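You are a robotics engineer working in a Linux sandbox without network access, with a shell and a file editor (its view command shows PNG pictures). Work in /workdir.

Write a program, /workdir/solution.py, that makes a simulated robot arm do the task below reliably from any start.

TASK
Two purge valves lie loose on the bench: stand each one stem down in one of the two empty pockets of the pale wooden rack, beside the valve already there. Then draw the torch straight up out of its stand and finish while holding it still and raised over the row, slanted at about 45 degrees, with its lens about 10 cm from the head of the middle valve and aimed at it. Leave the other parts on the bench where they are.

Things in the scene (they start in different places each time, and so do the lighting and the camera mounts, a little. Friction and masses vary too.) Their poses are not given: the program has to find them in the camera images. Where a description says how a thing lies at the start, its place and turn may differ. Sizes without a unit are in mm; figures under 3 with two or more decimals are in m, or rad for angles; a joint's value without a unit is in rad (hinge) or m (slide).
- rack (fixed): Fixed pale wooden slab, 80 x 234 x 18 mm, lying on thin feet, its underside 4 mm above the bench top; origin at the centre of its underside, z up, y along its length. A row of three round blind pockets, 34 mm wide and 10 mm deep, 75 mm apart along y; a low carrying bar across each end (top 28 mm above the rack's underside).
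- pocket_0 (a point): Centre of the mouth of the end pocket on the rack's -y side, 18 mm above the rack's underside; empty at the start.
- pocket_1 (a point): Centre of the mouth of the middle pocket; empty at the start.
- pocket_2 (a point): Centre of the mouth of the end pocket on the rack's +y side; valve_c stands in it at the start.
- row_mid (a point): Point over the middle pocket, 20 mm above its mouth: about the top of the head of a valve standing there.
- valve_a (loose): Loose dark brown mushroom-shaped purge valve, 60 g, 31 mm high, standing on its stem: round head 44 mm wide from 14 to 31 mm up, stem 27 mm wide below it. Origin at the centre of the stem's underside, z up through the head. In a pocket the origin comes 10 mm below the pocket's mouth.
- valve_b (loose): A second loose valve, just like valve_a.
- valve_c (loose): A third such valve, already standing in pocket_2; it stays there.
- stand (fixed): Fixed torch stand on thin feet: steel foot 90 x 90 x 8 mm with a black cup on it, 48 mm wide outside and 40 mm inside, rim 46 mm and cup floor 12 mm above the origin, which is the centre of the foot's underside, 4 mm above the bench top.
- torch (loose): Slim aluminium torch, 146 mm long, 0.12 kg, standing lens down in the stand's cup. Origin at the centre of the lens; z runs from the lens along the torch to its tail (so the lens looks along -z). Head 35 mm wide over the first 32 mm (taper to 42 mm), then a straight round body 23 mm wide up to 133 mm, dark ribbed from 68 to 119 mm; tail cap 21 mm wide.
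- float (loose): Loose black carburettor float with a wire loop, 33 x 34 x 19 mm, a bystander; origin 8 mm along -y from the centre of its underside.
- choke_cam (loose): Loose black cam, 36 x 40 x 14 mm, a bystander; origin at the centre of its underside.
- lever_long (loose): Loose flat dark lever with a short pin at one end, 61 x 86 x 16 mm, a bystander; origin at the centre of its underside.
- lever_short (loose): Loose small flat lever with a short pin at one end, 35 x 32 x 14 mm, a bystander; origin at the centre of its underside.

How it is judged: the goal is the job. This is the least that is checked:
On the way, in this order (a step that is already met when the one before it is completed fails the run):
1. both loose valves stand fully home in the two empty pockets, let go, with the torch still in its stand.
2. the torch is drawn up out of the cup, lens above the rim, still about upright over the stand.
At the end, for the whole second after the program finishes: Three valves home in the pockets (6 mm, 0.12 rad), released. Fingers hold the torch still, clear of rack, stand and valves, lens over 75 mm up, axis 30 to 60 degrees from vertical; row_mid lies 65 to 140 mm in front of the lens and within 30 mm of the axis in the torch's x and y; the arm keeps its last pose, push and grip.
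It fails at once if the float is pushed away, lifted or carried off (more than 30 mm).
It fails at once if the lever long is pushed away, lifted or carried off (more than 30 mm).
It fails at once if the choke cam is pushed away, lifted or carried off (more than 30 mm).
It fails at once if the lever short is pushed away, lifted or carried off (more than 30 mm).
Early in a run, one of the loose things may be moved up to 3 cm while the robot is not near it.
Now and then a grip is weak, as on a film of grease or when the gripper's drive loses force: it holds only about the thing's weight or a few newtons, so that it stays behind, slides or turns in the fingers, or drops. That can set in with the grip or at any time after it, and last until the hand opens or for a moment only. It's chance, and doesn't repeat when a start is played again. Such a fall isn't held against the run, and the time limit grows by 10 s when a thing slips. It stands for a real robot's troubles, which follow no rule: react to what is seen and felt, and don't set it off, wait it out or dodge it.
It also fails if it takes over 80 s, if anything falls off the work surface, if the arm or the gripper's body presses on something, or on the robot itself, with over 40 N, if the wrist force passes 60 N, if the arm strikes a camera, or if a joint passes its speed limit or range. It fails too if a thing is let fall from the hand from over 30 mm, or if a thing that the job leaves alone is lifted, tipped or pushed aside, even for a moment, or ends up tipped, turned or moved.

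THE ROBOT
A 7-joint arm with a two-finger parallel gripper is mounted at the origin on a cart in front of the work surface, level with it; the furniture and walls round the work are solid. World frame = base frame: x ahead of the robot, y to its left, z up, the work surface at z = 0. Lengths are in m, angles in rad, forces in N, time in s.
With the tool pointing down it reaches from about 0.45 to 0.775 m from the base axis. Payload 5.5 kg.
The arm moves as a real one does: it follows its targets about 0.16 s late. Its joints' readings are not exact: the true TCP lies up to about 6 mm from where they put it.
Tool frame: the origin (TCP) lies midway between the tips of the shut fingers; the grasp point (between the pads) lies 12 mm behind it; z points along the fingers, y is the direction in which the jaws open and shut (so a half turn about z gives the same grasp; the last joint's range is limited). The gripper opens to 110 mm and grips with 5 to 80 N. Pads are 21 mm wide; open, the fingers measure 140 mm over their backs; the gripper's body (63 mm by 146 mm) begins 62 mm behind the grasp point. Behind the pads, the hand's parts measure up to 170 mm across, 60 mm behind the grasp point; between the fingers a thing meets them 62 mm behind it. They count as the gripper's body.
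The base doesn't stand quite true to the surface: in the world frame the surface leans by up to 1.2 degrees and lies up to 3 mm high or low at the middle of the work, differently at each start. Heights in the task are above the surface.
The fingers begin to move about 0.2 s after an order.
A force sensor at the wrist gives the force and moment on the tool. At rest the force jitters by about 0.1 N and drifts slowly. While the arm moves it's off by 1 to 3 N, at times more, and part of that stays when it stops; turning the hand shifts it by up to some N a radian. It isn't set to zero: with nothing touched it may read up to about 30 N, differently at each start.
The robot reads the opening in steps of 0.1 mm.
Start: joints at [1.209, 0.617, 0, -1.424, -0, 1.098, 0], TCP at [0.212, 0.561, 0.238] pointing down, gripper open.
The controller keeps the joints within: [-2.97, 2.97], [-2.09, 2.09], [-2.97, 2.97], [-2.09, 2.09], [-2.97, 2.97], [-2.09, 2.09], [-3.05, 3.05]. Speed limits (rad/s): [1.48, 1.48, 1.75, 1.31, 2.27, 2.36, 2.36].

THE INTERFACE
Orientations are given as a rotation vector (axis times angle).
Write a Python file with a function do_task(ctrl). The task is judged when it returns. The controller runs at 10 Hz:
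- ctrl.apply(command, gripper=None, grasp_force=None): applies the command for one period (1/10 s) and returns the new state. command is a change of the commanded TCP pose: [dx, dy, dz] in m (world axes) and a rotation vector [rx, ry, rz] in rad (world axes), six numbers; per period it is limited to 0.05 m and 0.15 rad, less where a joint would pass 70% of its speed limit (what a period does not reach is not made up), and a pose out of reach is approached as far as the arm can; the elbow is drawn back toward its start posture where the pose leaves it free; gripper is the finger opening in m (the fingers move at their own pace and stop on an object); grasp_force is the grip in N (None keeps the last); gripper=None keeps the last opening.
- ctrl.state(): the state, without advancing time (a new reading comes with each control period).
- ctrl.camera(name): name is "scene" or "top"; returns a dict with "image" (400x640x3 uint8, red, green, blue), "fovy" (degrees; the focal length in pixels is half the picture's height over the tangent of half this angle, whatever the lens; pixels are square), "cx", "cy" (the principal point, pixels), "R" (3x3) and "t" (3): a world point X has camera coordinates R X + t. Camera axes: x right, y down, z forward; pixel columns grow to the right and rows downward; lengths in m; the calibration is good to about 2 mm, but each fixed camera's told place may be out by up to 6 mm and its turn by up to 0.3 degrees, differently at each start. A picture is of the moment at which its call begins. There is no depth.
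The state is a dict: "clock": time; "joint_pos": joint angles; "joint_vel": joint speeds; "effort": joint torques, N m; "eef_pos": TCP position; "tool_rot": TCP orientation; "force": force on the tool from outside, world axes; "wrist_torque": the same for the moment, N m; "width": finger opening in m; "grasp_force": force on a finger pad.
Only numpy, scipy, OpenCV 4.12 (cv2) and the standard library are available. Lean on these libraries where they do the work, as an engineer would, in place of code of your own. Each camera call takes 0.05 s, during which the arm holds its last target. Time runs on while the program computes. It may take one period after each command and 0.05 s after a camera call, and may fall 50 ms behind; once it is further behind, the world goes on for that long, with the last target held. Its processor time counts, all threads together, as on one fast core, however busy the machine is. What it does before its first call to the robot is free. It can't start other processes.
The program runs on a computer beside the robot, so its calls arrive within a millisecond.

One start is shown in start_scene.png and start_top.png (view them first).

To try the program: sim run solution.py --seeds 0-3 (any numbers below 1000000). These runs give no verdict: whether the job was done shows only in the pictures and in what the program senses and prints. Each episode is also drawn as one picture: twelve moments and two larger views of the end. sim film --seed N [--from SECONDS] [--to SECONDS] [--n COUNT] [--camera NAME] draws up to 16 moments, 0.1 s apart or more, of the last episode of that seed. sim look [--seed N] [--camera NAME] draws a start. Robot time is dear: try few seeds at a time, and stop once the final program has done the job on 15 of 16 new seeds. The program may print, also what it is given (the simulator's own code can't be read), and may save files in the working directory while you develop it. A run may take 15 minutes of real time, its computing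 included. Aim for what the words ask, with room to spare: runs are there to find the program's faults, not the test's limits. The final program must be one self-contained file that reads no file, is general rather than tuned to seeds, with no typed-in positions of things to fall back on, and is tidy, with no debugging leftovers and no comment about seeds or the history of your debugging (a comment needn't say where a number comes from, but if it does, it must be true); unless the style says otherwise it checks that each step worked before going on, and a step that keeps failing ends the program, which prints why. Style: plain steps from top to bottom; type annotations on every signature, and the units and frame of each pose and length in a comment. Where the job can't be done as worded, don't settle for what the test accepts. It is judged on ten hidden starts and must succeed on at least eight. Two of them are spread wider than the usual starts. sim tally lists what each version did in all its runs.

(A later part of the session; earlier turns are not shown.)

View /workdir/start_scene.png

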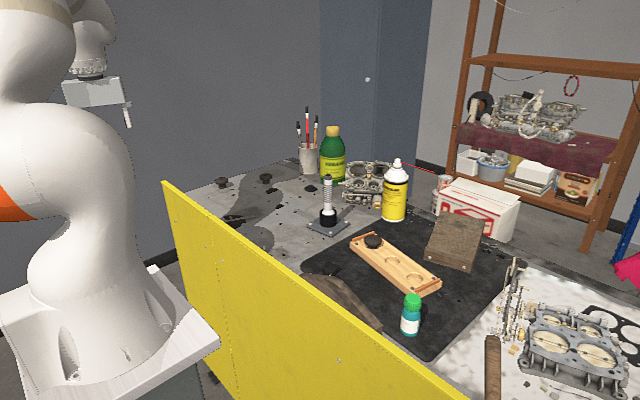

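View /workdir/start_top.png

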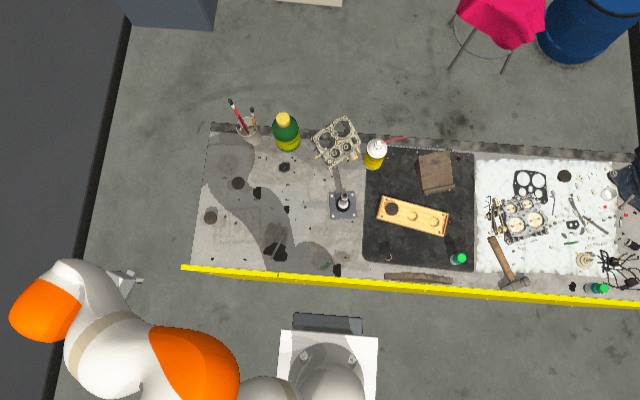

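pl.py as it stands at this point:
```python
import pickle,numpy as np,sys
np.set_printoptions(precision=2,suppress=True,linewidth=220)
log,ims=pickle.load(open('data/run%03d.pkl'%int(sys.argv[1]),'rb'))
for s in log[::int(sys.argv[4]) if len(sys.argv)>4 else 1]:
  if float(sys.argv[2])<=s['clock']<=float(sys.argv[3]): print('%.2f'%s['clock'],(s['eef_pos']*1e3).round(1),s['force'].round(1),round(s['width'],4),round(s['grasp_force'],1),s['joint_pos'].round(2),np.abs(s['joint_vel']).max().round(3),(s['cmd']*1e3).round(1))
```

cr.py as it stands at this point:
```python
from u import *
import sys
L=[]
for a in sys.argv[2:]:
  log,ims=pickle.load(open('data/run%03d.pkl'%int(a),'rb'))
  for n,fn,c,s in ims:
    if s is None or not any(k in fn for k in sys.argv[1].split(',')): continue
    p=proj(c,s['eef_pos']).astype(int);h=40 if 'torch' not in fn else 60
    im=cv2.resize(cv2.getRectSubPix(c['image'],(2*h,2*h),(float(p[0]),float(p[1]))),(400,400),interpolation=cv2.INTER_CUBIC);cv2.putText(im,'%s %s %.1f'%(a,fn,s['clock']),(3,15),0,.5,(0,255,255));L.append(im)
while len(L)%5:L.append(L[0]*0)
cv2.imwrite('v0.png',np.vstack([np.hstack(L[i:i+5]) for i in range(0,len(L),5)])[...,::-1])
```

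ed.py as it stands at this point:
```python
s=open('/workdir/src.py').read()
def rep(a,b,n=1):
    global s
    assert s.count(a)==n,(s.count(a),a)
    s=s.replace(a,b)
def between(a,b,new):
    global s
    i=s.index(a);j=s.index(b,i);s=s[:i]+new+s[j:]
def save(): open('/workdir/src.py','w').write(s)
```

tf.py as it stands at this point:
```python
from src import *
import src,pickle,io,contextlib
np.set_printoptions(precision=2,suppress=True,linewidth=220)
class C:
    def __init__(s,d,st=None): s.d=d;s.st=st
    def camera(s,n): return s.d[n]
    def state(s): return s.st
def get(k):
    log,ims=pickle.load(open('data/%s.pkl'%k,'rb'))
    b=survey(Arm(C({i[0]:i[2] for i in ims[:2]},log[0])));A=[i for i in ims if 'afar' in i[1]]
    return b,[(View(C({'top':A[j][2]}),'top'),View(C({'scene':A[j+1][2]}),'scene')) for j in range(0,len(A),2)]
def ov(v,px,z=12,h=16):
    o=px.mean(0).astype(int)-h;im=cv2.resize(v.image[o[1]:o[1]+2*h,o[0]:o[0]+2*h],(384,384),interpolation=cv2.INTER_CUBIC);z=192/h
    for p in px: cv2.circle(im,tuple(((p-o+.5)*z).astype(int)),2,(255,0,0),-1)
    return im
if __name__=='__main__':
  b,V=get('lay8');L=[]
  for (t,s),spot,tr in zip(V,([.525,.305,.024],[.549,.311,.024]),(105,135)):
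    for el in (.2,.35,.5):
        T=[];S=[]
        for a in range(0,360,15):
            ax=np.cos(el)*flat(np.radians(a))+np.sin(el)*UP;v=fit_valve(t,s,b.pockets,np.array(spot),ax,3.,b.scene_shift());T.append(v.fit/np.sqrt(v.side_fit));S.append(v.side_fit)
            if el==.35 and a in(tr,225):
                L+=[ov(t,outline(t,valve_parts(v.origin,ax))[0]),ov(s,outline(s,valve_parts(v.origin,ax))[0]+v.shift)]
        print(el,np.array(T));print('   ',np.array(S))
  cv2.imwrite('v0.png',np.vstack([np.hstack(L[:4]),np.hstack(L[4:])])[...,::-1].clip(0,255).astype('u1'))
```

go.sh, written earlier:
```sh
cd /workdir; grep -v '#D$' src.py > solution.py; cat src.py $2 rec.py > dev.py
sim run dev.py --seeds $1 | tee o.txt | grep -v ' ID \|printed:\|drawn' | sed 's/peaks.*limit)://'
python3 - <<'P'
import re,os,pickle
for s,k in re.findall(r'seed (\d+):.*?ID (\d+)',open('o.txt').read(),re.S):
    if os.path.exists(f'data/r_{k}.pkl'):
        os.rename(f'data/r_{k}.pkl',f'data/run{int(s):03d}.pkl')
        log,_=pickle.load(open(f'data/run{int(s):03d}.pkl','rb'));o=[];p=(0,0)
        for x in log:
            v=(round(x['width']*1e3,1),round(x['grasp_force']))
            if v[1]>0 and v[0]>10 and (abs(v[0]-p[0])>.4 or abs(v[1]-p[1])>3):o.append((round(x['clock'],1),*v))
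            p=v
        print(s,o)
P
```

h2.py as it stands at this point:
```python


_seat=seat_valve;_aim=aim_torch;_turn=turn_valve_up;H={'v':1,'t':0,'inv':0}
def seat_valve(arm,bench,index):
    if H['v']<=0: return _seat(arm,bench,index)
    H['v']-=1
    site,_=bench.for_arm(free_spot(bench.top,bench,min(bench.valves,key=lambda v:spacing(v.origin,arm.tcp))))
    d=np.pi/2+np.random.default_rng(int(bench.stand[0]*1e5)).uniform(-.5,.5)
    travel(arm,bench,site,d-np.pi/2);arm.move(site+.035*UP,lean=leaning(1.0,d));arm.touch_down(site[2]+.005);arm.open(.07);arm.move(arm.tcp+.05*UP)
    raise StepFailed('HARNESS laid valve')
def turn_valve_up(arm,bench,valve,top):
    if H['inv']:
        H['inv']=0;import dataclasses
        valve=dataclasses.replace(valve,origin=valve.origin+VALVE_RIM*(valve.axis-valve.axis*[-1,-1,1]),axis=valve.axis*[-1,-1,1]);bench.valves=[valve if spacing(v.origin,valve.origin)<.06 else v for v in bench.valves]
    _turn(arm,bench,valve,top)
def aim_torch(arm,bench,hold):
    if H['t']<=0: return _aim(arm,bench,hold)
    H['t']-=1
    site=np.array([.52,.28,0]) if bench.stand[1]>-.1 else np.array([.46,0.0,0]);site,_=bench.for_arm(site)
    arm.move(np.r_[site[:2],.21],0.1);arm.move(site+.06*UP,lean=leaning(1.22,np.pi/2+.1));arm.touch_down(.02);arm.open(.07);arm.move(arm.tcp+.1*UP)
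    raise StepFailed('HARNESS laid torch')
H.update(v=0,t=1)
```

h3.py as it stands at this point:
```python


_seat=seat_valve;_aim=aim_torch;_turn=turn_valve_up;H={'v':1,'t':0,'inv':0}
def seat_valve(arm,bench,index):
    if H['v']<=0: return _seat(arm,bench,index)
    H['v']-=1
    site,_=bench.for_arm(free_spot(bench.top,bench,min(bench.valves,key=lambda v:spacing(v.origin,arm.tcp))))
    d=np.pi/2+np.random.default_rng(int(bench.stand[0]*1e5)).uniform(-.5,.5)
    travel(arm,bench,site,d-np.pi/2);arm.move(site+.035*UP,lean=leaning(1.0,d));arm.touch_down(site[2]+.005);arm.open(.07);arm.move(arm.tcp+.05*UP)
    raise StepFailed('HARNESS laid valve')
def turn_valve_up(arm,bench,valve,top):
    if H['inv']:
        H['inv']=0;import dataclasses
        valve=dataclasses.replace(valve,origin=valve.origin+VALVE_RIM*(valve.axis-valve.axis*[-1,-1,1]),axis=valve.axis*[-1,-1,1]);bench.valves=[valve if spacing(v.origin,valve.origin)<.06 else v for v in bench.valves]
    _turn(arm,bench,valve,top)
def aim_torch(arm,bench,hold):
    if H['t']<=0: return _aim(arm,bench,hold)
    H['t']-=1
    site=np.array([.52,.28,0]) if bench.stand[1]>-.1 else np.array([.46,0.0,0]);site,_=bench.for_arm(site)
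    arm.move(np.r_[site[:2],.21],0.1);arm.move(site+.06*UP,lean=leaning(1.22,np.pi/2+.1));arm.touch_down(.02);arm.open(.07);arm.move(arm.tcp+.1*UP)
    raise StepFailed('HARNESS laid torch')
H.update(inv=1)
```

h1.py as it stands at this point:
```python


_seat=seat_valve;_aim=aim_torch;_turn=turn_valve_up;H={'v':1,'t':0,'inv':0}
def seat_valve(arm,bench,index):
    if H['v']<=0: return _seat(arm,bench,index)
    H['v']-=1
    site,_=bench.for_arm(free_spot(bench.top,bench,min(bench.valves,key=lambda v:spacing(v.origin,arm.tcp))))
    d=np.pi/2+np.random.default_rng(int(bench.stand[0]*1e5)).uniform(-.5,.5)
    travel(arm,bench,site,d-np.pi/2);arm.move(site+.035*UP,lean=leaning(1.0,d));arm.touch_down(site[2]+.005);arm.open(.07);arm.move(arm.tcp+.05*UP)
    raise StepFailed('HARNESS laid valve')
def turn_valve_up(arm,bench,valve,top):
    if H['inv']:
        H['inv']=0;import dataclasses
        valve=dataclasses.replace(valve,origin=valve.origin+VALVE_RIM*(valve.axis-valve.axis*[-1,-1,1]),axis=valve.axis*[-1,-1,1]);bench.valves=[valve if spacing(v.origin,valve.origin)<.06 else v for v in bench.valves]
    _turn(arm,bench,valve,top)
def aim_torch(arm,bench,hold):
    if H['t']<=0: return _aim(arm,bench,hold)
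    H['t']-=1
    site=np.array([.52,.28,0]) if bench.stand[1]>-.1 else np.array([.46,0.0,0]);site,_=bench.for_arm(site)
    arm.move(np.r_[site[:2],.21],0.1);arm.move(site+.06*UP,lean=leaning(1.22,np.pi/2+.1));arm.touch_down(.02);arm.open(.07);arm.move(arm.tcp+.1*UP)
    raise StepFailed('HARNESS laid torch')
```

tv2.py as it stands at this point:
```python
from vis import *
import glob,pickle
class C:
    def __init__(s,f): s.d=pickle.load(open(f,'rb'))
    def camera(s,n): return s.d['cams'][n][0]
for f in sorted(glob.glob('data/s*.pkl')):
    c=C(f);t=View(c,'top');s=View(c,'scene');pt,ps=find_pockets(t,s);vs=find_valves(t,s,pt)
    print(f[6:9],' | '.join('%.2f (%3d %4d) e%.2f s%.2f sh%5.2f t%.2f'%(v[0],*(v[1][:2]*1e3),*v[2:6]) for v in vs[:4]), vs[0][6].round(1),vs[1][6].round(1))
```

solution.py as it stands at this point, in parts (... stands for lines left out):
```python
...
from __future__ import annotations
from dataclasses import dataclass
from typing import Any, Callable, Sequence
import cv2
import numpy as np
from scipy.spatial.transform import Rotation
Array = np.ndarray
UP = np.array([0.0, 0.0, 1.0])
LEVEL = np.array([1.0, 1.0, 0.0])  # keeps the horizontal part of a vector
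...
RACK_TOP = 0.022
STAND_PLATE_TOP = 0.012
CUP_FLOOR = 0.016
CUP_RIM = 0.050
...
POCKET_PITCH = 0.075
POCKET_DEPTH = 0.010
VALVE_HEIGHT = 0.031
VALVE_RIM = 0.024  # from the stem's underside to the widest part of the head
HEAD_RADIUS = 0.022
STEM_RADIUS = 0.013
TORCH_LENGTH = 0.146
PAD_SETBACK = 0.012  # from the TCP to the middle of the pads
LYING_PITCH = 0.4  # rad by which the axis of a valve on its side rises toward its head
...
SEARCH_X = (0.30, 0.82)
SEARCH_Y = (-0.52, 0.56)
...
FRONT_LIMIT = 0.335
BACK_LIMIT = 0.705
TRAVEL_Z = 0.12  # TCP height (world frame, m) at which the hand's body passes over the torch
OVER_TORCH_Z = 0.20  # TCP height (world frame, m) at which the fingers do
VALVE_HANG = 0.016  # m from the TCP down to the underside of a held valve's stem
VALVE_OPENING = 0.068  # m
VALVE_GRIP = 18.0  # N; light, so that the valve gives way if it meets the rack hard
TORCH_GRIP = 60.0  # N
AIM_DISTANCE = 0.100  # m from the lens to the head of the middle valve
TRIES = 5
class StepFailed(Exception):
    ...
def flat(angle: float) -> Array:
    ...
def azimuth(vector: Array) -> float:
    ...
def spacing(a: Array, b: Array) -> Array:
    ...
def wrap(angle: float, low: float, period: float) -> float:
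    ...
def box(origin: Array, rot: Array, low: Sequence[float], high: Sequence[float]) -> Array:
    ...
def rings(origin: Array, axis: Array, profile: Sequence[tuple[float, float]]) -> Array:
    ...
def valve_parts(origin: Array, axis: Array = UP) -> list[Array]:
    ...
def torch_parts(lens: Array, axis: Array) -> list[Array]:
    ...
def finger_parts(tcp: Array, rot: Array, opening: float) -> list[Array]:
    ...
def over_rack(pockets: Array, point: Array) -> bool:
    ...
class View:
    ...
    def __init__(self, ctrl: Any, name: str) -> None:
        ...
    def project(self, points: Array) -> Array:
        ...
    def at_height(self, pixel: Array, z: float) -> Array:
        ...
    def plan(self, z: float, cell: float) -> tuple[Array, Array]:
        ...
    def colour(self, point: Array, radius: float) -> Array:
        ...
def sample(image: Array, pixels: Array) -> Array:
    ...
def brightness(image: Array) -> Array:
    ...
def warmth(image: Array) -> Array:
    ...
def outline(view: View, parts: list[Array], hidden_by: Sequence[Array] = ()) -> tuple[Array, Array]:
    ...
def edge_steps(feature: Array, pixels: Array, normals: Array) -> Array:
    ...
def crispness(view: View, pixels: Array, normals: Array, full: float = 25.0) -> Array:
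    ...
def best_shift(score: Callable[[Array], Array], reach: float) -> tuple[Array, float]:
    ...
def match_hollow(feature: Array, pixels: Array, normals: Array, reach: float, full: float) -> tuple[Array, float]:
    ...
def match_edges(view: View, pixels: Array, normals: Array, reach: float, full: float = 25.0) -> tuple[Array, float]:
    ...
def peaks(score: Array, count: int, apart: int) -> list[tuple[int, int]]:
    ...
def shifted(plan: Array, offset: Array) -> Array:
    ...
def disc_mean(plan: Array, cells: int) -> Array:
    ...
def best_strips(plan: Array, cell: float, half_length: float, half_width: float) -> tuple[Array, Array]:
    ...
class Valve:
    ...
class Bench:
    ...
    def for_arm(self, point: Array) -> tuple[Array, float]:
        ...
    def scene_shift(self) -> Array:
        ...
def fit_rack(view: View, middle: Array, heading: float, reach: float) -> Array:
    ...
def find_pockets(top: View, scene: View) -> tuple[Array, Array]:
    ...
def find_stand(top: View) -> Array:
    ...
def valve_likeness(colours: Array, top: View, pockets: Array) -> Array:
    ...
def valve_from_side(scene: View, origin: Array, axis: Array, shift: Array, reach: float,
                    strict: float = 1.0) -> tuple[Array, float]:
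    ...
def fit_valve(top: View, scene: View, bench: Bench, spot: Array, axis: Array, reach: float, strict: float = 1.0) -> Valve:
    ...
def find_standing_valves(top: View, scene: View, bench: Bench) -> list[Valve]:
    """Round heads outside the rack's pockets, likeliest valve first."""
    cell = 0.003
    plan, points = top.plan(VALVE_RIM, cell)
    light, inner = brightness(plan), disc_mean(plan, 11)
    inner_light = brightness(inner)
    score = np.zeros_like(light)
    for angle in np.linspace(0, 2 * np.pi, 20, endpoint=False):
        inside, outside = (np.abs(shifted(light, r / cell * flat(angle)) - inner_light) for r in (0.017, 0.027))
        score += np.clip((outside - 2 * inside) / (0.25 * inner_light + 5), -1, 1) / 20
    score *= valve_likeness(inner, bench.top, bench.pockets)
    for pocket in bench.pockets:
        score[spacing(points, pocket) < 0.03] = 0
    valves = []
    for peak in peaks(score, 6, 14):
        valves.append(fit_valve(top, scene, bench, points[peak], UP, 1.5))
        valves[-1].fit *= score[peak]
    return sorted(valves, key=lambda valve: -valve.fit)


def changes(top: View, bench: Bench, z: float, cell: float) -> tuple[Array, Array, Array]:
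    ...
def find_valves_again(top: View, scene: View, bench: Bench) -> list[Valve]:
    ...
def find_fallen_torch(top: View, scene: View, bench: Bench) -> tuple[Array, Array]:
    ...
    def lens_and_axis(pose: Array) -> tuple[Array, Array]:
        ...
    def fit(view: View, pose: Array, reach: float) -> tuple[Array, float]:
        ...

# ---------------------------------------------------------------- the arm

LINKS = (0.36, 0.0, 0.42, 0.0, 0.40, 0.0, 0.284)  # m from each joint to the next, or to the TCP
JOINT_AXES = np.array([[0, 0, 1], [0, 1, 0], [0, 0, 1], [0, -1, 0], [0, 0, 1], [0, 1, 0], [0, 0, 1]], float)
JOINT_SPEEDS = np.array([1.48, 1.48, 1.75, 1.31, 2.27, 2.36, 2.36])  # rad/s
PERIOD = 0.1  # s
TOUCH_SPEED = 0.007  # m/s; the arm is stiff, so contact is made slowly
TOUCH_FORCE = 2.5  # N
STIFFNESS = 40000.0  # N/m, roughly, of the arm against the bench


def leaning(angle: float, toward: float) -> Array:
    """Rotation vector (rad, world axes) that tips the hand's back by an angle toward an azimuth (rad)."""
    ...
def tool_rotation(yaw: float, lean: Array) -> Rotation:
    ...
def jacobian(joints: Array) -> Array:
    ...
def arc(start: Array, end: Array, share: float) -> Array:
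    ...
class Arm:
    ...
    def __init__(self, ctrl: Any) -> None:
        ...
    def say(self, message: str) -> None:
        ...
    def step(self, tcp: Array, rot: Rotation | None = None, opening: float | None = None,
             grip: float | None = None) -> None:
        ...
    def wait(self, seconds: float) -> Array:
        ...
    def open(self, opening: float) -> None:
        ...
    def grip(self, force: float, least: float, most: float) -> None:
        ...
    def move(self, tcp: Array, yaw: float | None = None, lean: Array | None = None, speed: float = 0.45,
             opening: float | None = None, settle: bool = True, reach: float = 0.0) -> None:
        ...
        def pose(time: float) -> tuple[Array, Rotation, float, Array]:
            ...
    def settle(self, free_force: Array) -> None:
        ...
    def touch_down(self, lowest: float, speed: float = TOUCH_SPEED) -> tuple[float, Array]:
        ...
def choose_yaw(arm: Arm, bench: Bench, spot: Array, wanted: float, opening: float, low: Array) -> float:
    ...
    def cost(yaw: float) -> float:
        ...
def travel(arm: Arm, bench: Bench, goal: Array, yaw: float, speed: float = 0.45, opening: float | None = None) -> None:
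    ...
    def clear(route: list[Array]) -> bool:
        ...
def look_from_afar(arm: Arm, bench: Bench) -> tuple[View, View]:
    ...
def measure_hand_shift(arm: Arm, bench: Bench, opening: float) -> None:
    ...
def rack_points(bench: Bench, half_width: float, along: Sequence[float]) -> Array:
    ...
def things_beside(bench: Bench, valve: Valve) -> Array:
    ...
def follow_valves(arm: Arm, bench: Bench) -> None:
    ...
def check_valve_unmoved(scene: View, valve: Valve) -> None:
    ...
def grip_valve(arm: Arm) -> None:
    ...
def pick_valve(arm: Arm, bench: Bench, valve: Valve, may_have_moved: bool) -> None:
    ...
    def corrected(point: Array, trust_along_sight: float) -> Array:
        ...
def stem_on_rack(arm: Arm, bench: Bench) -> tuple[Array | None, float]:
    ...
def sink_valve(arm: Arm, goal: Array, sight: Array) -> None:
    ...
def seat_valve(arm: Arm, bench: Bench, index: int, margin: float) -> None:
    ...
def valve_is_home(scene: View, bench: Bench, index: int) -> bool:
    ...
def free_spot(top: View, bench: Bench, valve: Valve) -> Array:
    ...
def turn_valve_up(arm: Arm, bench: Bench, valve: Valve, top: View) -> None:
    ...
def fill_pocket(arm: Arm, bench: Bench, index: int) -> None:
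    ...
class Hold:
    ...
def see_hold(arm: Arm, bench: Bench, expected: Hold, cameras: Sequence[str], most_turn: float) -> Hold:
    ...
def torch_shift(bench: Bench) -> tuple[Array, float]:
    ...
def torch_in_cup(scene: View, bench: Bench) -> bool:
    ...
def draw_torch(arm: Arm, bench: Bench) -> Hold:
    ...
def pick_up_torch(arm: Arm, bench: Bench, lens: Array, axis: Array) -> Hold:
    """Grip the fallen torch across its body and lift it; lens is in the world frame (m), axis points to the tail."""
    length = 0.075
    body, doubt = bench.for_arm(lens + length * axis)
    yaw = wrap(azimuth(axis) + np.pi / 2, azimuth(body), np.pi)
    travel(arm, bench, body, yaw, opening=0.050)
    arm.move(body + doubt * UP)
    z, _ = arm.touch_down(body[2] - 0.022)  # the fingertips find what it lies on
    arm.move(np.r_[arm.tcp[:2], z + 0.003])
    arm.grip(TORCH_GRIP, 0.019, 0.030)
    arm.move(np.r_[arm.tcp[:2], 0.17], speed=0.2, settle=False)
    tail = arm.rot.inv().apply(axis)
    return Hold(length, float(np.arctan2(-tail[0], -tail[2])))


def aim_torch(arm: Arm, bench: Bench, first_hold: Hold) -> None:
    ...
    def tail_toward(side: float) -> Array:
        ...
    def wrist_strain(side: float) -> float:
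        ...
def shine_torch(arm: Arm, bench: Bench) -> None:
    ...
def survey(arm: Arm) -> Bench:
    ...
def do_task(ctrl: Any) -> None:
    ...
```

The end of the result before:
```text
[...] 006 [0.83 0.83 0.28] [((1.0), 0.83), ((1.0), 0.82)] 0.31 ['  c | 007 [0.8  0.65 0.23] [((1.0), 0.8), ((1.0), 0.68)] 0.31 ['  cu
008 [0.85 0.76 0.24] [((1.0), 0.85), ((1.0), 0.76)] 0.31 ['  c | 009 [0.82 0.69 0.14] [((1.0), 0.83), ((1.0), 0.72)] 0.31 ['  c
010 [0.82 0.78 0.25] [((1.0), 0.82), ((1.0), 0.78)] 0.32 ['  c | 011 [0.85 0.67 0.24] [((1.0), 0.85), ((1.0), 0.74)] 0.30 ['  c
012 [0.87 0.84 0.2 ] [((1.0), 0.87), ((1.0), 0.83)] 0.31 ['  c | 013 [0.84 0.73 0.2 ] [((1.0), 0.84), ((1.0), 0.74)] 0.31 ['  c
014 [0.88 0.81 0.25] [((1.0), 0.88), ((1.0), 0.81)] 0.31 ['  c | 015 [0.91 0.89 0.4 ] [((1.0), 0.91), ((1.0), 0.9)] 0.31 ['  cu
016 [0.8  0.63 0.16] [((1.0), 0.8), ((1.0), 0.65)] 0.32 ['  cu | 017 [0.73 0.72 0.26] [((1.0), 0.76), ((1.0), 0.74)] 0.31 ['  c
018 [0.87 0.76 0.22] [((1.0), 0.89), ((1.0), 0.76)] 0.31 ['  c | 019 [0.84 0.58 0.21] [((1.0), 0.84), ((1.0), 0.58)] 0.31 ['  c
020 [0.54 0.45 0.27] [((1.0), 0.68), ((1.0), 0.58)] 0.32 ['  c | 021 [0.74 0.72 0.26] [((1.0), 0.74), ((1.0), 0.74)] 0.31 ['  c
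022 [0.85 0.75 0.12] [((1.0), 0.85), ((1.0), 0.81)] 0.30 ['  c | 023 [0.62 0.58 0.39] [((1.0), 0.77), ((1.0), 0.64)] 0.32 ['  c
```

```bash
cd /workdir; sed -i 's/def seat_valve(arm,bench,index):/def seat_valve(arm,bench,index,margin):/; s/_seat(arm,bench,index)$/_seat(arm,bench,index,margin)/; s/d=np.pi\/2+np.random/d=azimuth(site)+np.pi\/2+np.random/; s/uniform(-.5,.5)/uniform(-.1,.4)/; s/site,d-np.pi\/2)/site,d+np.pi\/2)/' h1.py
(cat h1.py; echo "H.update(v=0,t=1)") > h2.py; (cat h1.py; echo "H.update(inv=1)") > h3.py
F='hover\|stem\|corr\|depth\|follow\|cup push'
bash go.sh 1 h1.py | grep -v "$F"; bash go.sh 5 h3.py | grep -v "$F"; bash go.sh 6 h2.py | grep -v "$F"
```

```text
seed 1: ran (86.05 s, 1.15 s of it while the program computed)
   {'wrist_N': 23.46, 'joint_speed': 0.57}
    [0.88, 0.88]
      hand shift [ 1.6 -1.2] fit 0.51
      head [465.3 396.   31. ] level 30.2 vs 31.0 error [-2.2 -4.8 -0.8] push [-0.6 -1.2 11.1]
      width 42.5
    16.8 s: pocket 1: HARNESS laid valve.
      home 1 shift [-3.1  5. ] fit 0.06
      poses [0.471 0.344 0.024] [0.12, 0.16, 0.12, 0.11, 0.1, 0.09, 0.08, 0.07, 0.08, 0.09, 0.08, 0.13, 0.28, 0.37, 0.22, 0.17, 0.13, 0.13, 0.11, 0.1, 0.11, 0.15, 0.18, 0.19, 0.14, 0.12, 0.13, 0.12, 0.14, 0.13, 0.14, 0.17]
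      poses [0.532 0.295 0.024] [0.29, 0.22, 0.09, 0.08, 0.08, 0.08, 0.09, 0.1, 0.1, 0.09, 0.09, 0.09, 0.09, 0.1, 0.11, 0.12, 0.14, 0.16, 0.16, 0.16, 0.17, 0.18, 0.18, 0.18, 0.18, 0.18, 0.16, 0.14, 0.11, 0.1, 0.09, 0.08]
      again [(array([0.533, 0.295, 0.   ]), array([0., 0., 1.]), np.float64(0.88)), (array([0.482, 0.332, 0.012]), array([-0.62,  0.68,  0.39]), np.float64(0.85)), (array([0.498, 0.374, 0.012]), array([-0.84,  0.37,  0.39]), np.float64(0.02))]
      hand shift [ 1.5 -1. ] fit 0.51
      head [532.7 294.7  31. ] level 29.2 vs 30.2 error [ 0.1  0.2 -0.9] push [-1.8 -1.3 17.6]
      width 40.8
      rack level 37.4 expected 36.2 slid 0.3 push [-2.3  2.9 20.2]
      home 1 shift [0.1 1. ] fit 0.65
    38.7 s: a valve is home in pocket 1.
    38.7 s: a valve has fallen over and is turned up.
      width 41.8
      turned up at [ 0.476  0.334 -0.001] tcp [0.476 0.334 0.02 ] push [-1.2  0.1 10. ]
      home 0 shift [4.2 6.4] fit 0.16
      poses [0.462 0.344 0.024] [0.28, 0.22, 0.08, 0.09, 0.08, 0.08, 0.09, 0.1, 0.1, 0.08, 0.07, 0.08, 0.1, 0.1, 0.1, 0.12, 0.13, 0.14, 0.14, 0.15, 0.18, 0.18, 0.19, 0.18, 0.17, 0.19, 0.17, 0.15, 0.14, 0.13, 0.09, 0.08]
      poses [0.467 0.348 0.021] [0.28, 0.22, 0.08, 0.09, 0.07, 0.08, 0.09, 0.1, 0.1, 0.08, 0.07, 0.08, 0.1, 0.09, 0.1, 0.12, 0.13, 0.14, 0.14, 0.15, 0.18, 0.19, 0.19, 0.18, 0.17, 0.19, 0.17, 0.15, 0.14, 0.13, 0.09, 0.08]
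      again [(array([0.463, 0.344, 0.   ]), array([0., 0., 1.]), np.float64(0.88))]
      hand shift [ 1.8 -1.1] fit 0.64
      head [463.1 343.5  31. ] level 30.4 vs 30.2 error [-0.4 -0.7  0.3] push [-0.6 -0.4  3.8]
      width 41.0
      rack level 37.1 expected 37.4 slid -1.4 push [-2.3  1.3 15.4]
      home 0 shift [-0.6  0.9] fit 0.66
    74.8 s: a valve is home in pocket 0.
      hand shift [ 2.2 -0.2] fit 0.59
      torch shift [3.8 0.8] fit 0.72 error -1.1
      width 23.1
      in hand slide 2 turn 0.00 fit 0.61
    82.4 s: the torch is out of its stand.
      in hand slide 2 turn 0.00 fit 0.64
      home 0 shift [-0.6  1.1] fit 0.66
      home 1 shift [-0.2  1.4] fit 0.66
      home 2 shift [-0.7  0.5] fit 0.74
    84.7 s: done: three valves are home and the torch is aimed at the middle one.
1 run
1 [(8.4, 42.5, 18), (26.9, 40.8, 18), (43.7, 42.5, 18), (43.8, 41.8, 10), (43.9, 40.8, 18), (63.6, 41.0, 18), (80.2, 23.1, 12), (80.5, 22.4, 59), (81.7, 22.6, 16), (81.8, 22.1, 60)]
seed 5: stopped at 100.01 s: out of time (100.01 s, 1.5 s of it while the program computed)
   {'wrist_N': 28.45, 'joint_speed': 0.59}
    [0.95, 0.94]
      hand shift [ 0.9 -0.5] fit 0.53
      head [429.5 285.6  31. ] level 33.3 vs 31.0 error [-1.  -2.2  2.3] push [-3.4 -2.4 20.7]
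      width 42.2
    16.4 s: pocket 1: HARNESS laid valve.
      home 1 shift [ 6.  -3.8] fit 0.09
      poses [0.468 0.14  0.024] [0.19, 0.25, 0.16, 0.13, 0.11, 0.11, 0.09, 0.11, 0.14, 0.12, 0.18, 0.32, 0.43, 0.32, 0.22, 0.17, 0.16, 0.14, 0.13, 0.17, 0.2, 0.26, 0.29, 0.22, 0.17, 0.17, 0.17, 0.18, 0.18, 0.17, 0.2, 0.23]
      poses [0.533 0.303 0.024] [0.4, 0.31, 0.11, 0.1, 0.09, 0.11, 0.12, 0.13, 0.13, 0.14, 0.12, 0.12, 0.12, 0.12, 0.15, 0.19, 0.21, 0.23, 0.23, 0.25, 0.28, 0.26, 0.25, 0.24, 0.24, 0.23, 0.2, 0.19, 0.18, 0.17, 0.16, 0.13]
      again [(array([0.533, 0.303, 0.   ]), array([0., 0., 1.]), np.float64(0.95)), (array([0.478, 0.125, 0.012]), array([-0.46,  0.8 ,  0.39]), np.float64(0.9)), (array([0.437, 0.252, 0.012]), array([0.1 , 0.92, 0.39]), np.float64(0.0))]
      hand shift [ 0.9 -0.5] fit 0.53
      head [533.5 302.6  31. ] level 33.3 vs 33.3 error [0.5 0.9 0. ] push [-3.3 -1.  17.7]
      width 42.5
      rack level 31.8 expected 40.3 slid 2.7 push [-2.4  0.4 14.2]
      home 1 shift [-0.4  1. ] fit 0.76
    39.5 s: a valve is home in pocket 1.
    39.5 s: a valve has fallen over and is turned up.
      width 41.0
      turned up at [0.49  0.261 0.002] tcp [0.49  0.261 0.018] push [-0.7  1.   5.9]
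      home 0 shift [2.9 5. ] fit 0.18
      poses [0.471 0.275 0.024] [0.32, 0.41, 0.15, 0.14, 0.13, 0.11, 0.11, 0.11, 0.11, 0.12, 0.16, 0.18, 0.18, 0.15, 0.14, 0.17, 0.21, 0.24, 0.24, 0.26, 0.27, 0.27, 0.27, 0.25, 0.25, 0.27, 0.25, 0.24, 0.23, 0.18, 0.14, 0.13]
      again [(array([0.474, 0.279, 0.029]), array([-0., -0., -1.]), np.float64(0.95)), (array([0.451, 0.133, 0.012]), array([0.1 , 0.92, 0.39]), np.float64(0.0))]
    55.7 s: a valve has fallen over and is turned up.
      width 30.4
      turned up at [0.47  0.215 0.002] tcp [0.47  0.215 0.025] push [-0.6  0.9  5.2]
      home 0 shift [3.1 4.8] fit 0.19
      poses [0.477 0.221 0.024] [0.23, 0.22, 0.1, 0.11, 0.11, 0.12, 0.14, 0.2, 0.22, 0.16, 0.14, 0.15, 0.15, 0.12, 0.12, 0.18, 0.23, 0.25, 0.23, 0.16, 0.17, 0.17, 0.17, 0.18, 0.22, 0.32, 0.4, 0.31, 0.19, 0.13, 0.12, 0.11]
      again [(array([0.472, 0.237, 0.012]), array([ 0.28, -0.88,  0.39]), np.float64(0.84))]
    71.7 s: a valve has fallen over and is turned up.
      width 40.9
      turned up at [0.47  0.285 0.002] tcp [0.47  0.285 0.027] push [-1.2  1.6  8.6]
      home 0 shift [2.9 5. ] fit 0.18
      poses [0.468 0.296 0.024] [0.4, 0.31, 0.12, 0.1, 0.09, 0.11, 0.12, 0.12, 0.13, 0.12, 0.12, 0.1, 0.12, 0.13, 0.16, 0.16, 0.19, 0.21, 0.21, 0.23, 0.25, 0.24, 0.24, 0.25, 0.24, 0.23, 0.22, 0.21, 0.19, 0.15, 0.14, 0.14]
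      again [(array([0.466, 0.295, 0.   ]), array([0., 0., 1.]), np.float64(0.96)), (array([0.47 , 0.221, 0.   ]), array([0., 0., 1.]), np.float64(0.04))]
      hand shift [ 0.8 -0.6] fit 0.54
      head [466.3 294.6  31. ] level 33.1 vs 33.3 error [ 0.3  0.5 -0.1] push [-0.4 -0.4  3.3]
      width 43.0
1 run
5 [(7.9, 42.2, 18), (26.4, 42.5, 18), (44.8, 41.0, 18), (45.0, 38.0, 18), (61.2, 33.5, 5), (61.3, 30.5, 19), (61.5, 24.6, 18), (76.2, 40.9, 18), (92.8, 43.0, 18)]
seed 6: ran (71.97 s, 0.72 s of it while the program computed)
   {'wrist_N': 51.7, 'joint_speed': 0.58}
    [0.84, 0.83]
      hand shift [ 0.5 -2.1] fit 0.63
      head [531.5 274.2  31. ] level 32.9 vs 31.0 error [0.5 0.8 1.9] push [-0.6 -0.7 10.2]
      width 41.2
      rack level 37.6 expected 39.9 slid 2.3 push [-0.5 -0.1  2.8]
      home 1 shift [0.2 0.7] fit 0.71
    18.0 s: a valve is home in pocket 1.
      hand shift [ 0.3 -1.8] fit 0.67
      head [618.4 222.3  31. ] level 31.4 vs 32.9 error [ 0.2  0.3 -1.5] push [-1.7 -0.7 14.7]
      width 41.0
      rack level 38.2 expected 38.4 slid 1.9 push [-1.5 -0.3  8.7]
      home 0 shift [-0.3  0.8] fit 0.73
    33.8 s: a valve is home in pocket 0.
      hand shift [ 0.5 -2.2] fit 0.64
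      torch shift [-1.7 -2. ] fit 0.71 error 0.8
      width 23.4
      in hand slide 2 turn 0.00 fit 0.80
    42.4 s: the torch is out of its stand.
    50.9 s: torch: HARNESS laid torch.
      cup 39 37
      cup 38 36
      fallen torch [ 0.46  -0.008  0.015  1.676 -0.05 ] 0.47461336851119995 (array([ 0.6, -0.6]), 0.4535505473613739)
      width 22.0
      in hand slide -6 turn -1.62 fit 0.31
      home 0 shift [-0.4  0.8] fit 0.72
      home 1 shift [0.2 0.6] fit 0.70
      home 2 shift [-0.2  0.2] fit 0.76
    70.6 s: done: three valves are home and the torch is aimed at the middle one.
1 run
6 [(7.9, 41.2, 18), (8.1, 40.0, 18), (24.0, 41.0, 18), (39.1, 23.4, 12), (40.9, 22.1, 60), (65.6, 50.0, 20), (65.7, 50.1, 15), (66.7, 22.0, 60)]
```

```bash
cd /workdir; python3 pl.py 6 64.8 66.9 | cut -c1-66; python3 pl.py 6 48 50.5 | cut -c1-66; cp $(ls -t pics/film_*_6.png | head -1) v1.png; python3 cr.py see_hold 6 1
```

View /workdir/v1.png

```text
64.82 [453.5  -3.5   8.2] [-5.  -0.9  0.9] 0.05 0.0 [ 0.12  0.79 -
64.92 [453.5  -3.5   7.5] [-4.7 -0.7  0.9] 0.05 0.0 [ 0.11  0.79 -
65.02 [453.5  -3.5   6.8] [-4.9 -1.1  0.7] 0.05 0.0 [ 0.11  0.79 -
65.12 [453.5  -3.5   6.1] [-4.7 -1.1  1.2] 0.05 0.0 [ 0.11  0.79 -
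65.22 [453.5  -3.5   5.4] [-4.8 -1.   1.1] 0.05 0.0 [ 0.11  0.79 -
65.32 [453.5  -3.5   4.7] [-4.9 -0.9  0.8] 0.05 0.0 [ 0.1   0.79 -
65.42 [453.5  -3.5   4. ] [-4.8 -0.9  0.9] 0.05 0.0 [ 0.1   0.79 -
65.52 [453.5  -3.5   3.3] [-5.  -1.3  0.9] 0.05 0.0 [ 0.1   0.8  -
65.62 [453.5  -3.5   2.9] [-9.1 -1.2 41.8] 0.05 20.4 [ 0.09  0.8  
65.72 [453.5  -3.5   3. ] [-9.3 -0.9 31.6] 0.0501 15.4 [ 0.09  0.8
65.82 [453.5  -3.5   4.1] [-5.  -1.3  1.6] 0.05 0.0 [ 0.09  0.79 -
65.92 [453.5  -3.5   4.4] [-4.9 -1.   0.8] 0.05 0.0 [ 0.09  0.79 -
66.02 [453.4  -3.5   5. ] [-4.9 -1.1  0.7] 0.05 0.0 [ 0.08  0.79 -
66.12 [453.5  -3.5   6.1] [-5.  -0.9  0.9] 0.05 0.0 [ 0.08  0.79 -
66.22 [453.5  -3.5   6.7] [-5.3 -1.1  0.9] 0.05 0.0 [ 0.08  0.79 -
66.32 [453.5  -3.5   6.9] [-5.1 -1.   0.6] 0.05 0.0 [ 0.08  0.79 -
66.42 [453.5  -3.5   6.9] [-4.8 -1.2  0.7] 0.05 0.0 [ 0.08  0.79 -
66.52 [453.5  -3.5   6.9] [-4.9 -0.9  0.7] 0.0382 0.0 [ 0.08  0.79
66.62 [453.5  -3.5   6.9] [-4.9 -1.1  0.9] 0.0311 0.0 [ 0.08  0.79
66.72 [453.5  -3.5   6.9] [-5.1 -0.9  2.1] 0.022 59.9 [ 0.08  0.79
66.82 [453.5  -3.5   6.9] [-5.1 -0.9  1.8] 0.022 59.9 [ 0.08  0.79
48.02 [453.9   2.8  53.5] [-4.9  0.1  5.3] 0.0221 60.0 [ 0.94  1.2
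48.12 [453.9   2.8  52.8] [-5.   0.6  5.5] 0.0221 60.0 [ 0.94  1.2
48.22 [453.9   2.8  52.1] [-5.   0.5  5.7] 0.0221 60.0 [ 0.93  1.2
48.32 [453.9   2.8  51.4] [-5.1  0.6  5.3] 0.0221 60.0 [ 0.93  1.2
48.42 [453.9   2.8  50.7] [-5.2  0.8  5.4] 0.0221 60.0 [ 0.93  1.2
48.52 [453.9   2.8  50. ] [-5.2  0.7  5.6] 0.0221 60.0 [ 0.93  1.2
48.62 [453.9   2.8  49.3] [-5.1  0.8  5.3] 0.0221 60.0 [ 0.93  1.2
48.72 [453.9   2.8  48.6] [-5.2  0.6  5.4] 0.0221 60.0 [ 0.93  1.2
48.82 [454.    2.8  47.9] [-5.   0.4  5.1] 0.0221 60.0 [ 0.93  1.2
48.92 [453.9   2.8  47.2] [-4.8  0.2  5.1] 0.0221 60.0 [ 0.93  1.2
49.02 [453.9   2.8  46.5] [-4.7  0.7  6. ] 0.0221 60.0 [ 0.93  1.2
49.12 [453.9   2.8  45.9] [-4.9  1.   7.2] 0.0221 60.0 [ 0.93  1.2
49.22 [453.9   2.8  45.3] [-5.1  1.4  8.8] 0.0221 60.0 [ 0.93  1.2
49.32 [453.9   2.7  45. ] [-4.5  0.2  7.8] 0.0221 60.0 [ 0.93  1.2
49.42 [453.9   2.8  46.5] [-5.1  0.3  6.3] 0.0221 60.0 [ 0.93  1.2
49.52 [454.    2.8  46.6] [-5.   0.7  5.8] 0.0221 60.0 [ 0.93  1.2
49.62 [454.    2.8  46.4] [-5.   0.6  6.1] 0.0221 60.0 [ 0.93  1.2
49.72 [453.9   2.8  46.3] [-5.   0.3  6.5] 0.0481 0.0 [ 0.93  1.25
49.82 [453.9   2.8  46.3] [-5.1  0.2  6.4] 0.0673 0.0 [ 0.92  1.25
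49.92 [453.9   2.8  46.3] [-4.9  0.5  6.6] 0.0696 0.0 [ 0.92  1.25
50.02 [453.9   2.8  46.7] [-5.   0.2  5.6] 0.07 0.0 [ 0.92  1.25 -
50.12 [453.9   2.8  50.7] [-5.3  0.5  4.7] 0.07 0.0 [ 0.93  1.24 -
50.22 [454.    2.8  61.1] [-5.7  0.6  4.9] 0.07 0.0 [ 0.93  1.21 -
50.32 [454.1   2.9  77.5] [-5.1  0.2  6.3] 0.07 0.0 [ 0.93  1.18 -
50.42 [454.3   3.   97. ] [-5.5  0.5  6.7] 0.07 0.0 [ 0.94  1.14 -
```

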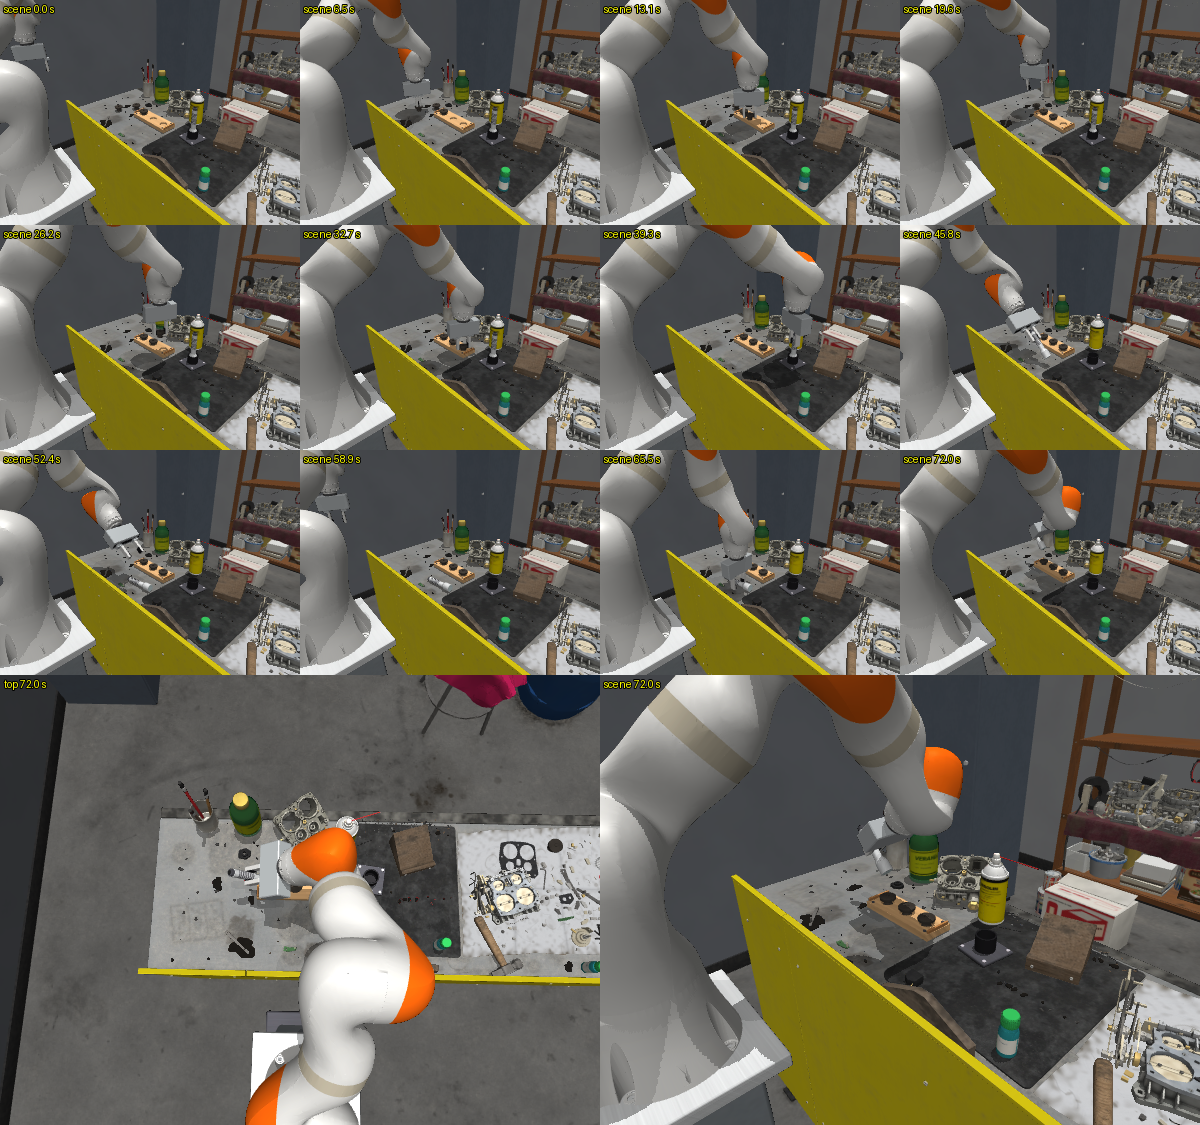

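```bash
cd /workdir; python3 - <<'E'
from ed import *
rep("TOUCH_SPEED = 0.007","TOUCH_SPEED = 0.006")
rep('''    z, _ = arm.touch_down(body[2] - 0.022)  # the fingertips find what it lies on
''','''    z, push = arm.touch_down(body[2] - 0.002)
    if not push.any():
        z, _ = arm.touch_down(body[2] - 0.022, speed=TOUCH_SPEED / 2)  # the fingertips find what it lies on
''')
save()
E
cat > tv4.py <<'E'
from src import *
import glob,pickle,io,contextlib
from tf import C
R=[]
for f in sorted(glob.glob('data/s*.pkl')):
    d=pickle.load(open(f,'rb'))
    with contextlib.redirect_stdout(io.StringIO()): b=survey(Arm(C({n:d['cams'][n][0] for n in d['cams']},d['state'])))
    al=find_standing_valves(b.top,b.scene,b);row=[]
    for mode in range(4):
        sc=[]
        for v in al:
            spot=v.origin+VALVE_RIM*UP;base=v.fit/fit_valve(b.top,b.scene,b,spot,UP,.5).fit
            st=fit_valve(b.top,b.scene,b,spot,UP,.5,3.).fit
            col=b.top.colour(spot,.015);lk=valve_likeness(col,b.top,b.pockets)
            sd=sample(b.top.light,b.top.project(rings(spot,UP,[(0,.008),(0,.012),(0,.016)]))[None]);cv=sd.std()/sd.mean()
            sc.append([v.fit,base*st,v.fit*lk,v.fit*lk*np.exp(-(cv/.25)**2)][mode])
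        row.append(min(sc[:2])/max(sc[2:]))
    R.append(row)
print(np.sort(np.array(R),0)[:6].round(2))
E
python3 tv4.py
```

```text
[[1.57 1.67 2.36 2.17]
 [1.86 1.69 2.39 3.5 ]
 [2.12 2.23 3.67 3.6 ]
 [2.24 2.3  3.68 4.43]
 [2.67 2.43 3.76 4.91]
 [2.82 2.54 3.96 5.06]]
```

```bash
cd /workdir; python3 - <<'E'
from ed import *
rep('''    score *= valve_likeness(inner, bench.top, bench.pockets)
''','''
    # In a broad shadow a valve is as dark as a stain, so its colour is also judged against the bench round it.
    ground = cv2.morphologyEx(light, cv2.MORPH_CLOSE, np.ones((27, 27)))
    lit = np.clip(ground / np.percentile(ground, 70) / 0.85, 0.35, 1)[..., None]
    score *= np.maximum(*(valve_likeness(c, bench.top, bench.pockets) for c in (inner, inner / lit))) ** 2
''')
save()
E
cat > tv4.py <<'E'
from src import *
import glob,pickle,io,contextlib,copy
from tf import C
R=[]
for f in sorted(glob.glob('data/s*.pkl')):
    d=pickle.load(open(f,'rb'));cams={n:d['cams'][n][0] for n in d['cams']}
    with contextlib.redirect_stdout(io.StringIO()): b=survey(Arm(C(cams,d['state'])))
    al=find_standing_valves(b.top,b.scene,b);v=max(al[:2],key=lambda v:v.origin[1])
    c2=copy.deepcopy(cams)
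    for n,vw in(('top',b.top),('scene',b.scene)):
        m=np.zeros((400,640),'u1');cv2.fillConvexPoly(m,cv2.convexHull(vw.project(rings(v.origin+[0,.02,0],UP,[(0,.075),(.03,.075)])).astype('i4')),1);c2[n]['image']=(c2[n]['image']*np.where(m,.45,1)[...,None]).astype('u1')
    a2=find_standing_valves(View(C(c2),'top'),View(C(c2),'scene'),b)
    t=[x.fit for x in a2 if spacing(x.origin,v.origin)<.01]+[0];fl=[x.fit for x in a2 if min(spacing(x.origin,w.origin) for w in al[:2])>.03]
    R.append([al[1].fit,al[2].fit,t[0],max(fl)])
print(np.array(R).T.round(2))
E
python3 tv4.py
```

```text
[[0.62 0.87 0.59 0.85 0.79 0.93 0.8  0.64 0.76 0.69 0.77 0.66 0.83 0.66 0.82 0.87 0.64 0.71 0.76 0.53 0.46 0.67 0.75 0.6 ]
 [0.11 0.08 0.13 0.08 0.08 0.14 0.2  0.05 0.13 0.06 0.16 0.15 0.07 0.15 0.08 0.37 0.1  0.2  0.11 0.13 0.13 0.17 0.06 0.15]
 [0.37 0.55 0.36 0.57 0.5  0.72 0.47 0.49 0.54 0.41 0.48 0.51 0.55 0.52 0.54 0.58 0.45 0.39 0.53 0.39 0.21 0.4  0.54 0.37]
 [0.11 0.08 0.13 0.08 0.08 0.14 0.2  0.05 0.09 0.06 0.16 0.15 0.07 0.13 0.08 0.37 0.1  0.2  0.07 0.13 0.13 0.17 0.06 0.21]]
```

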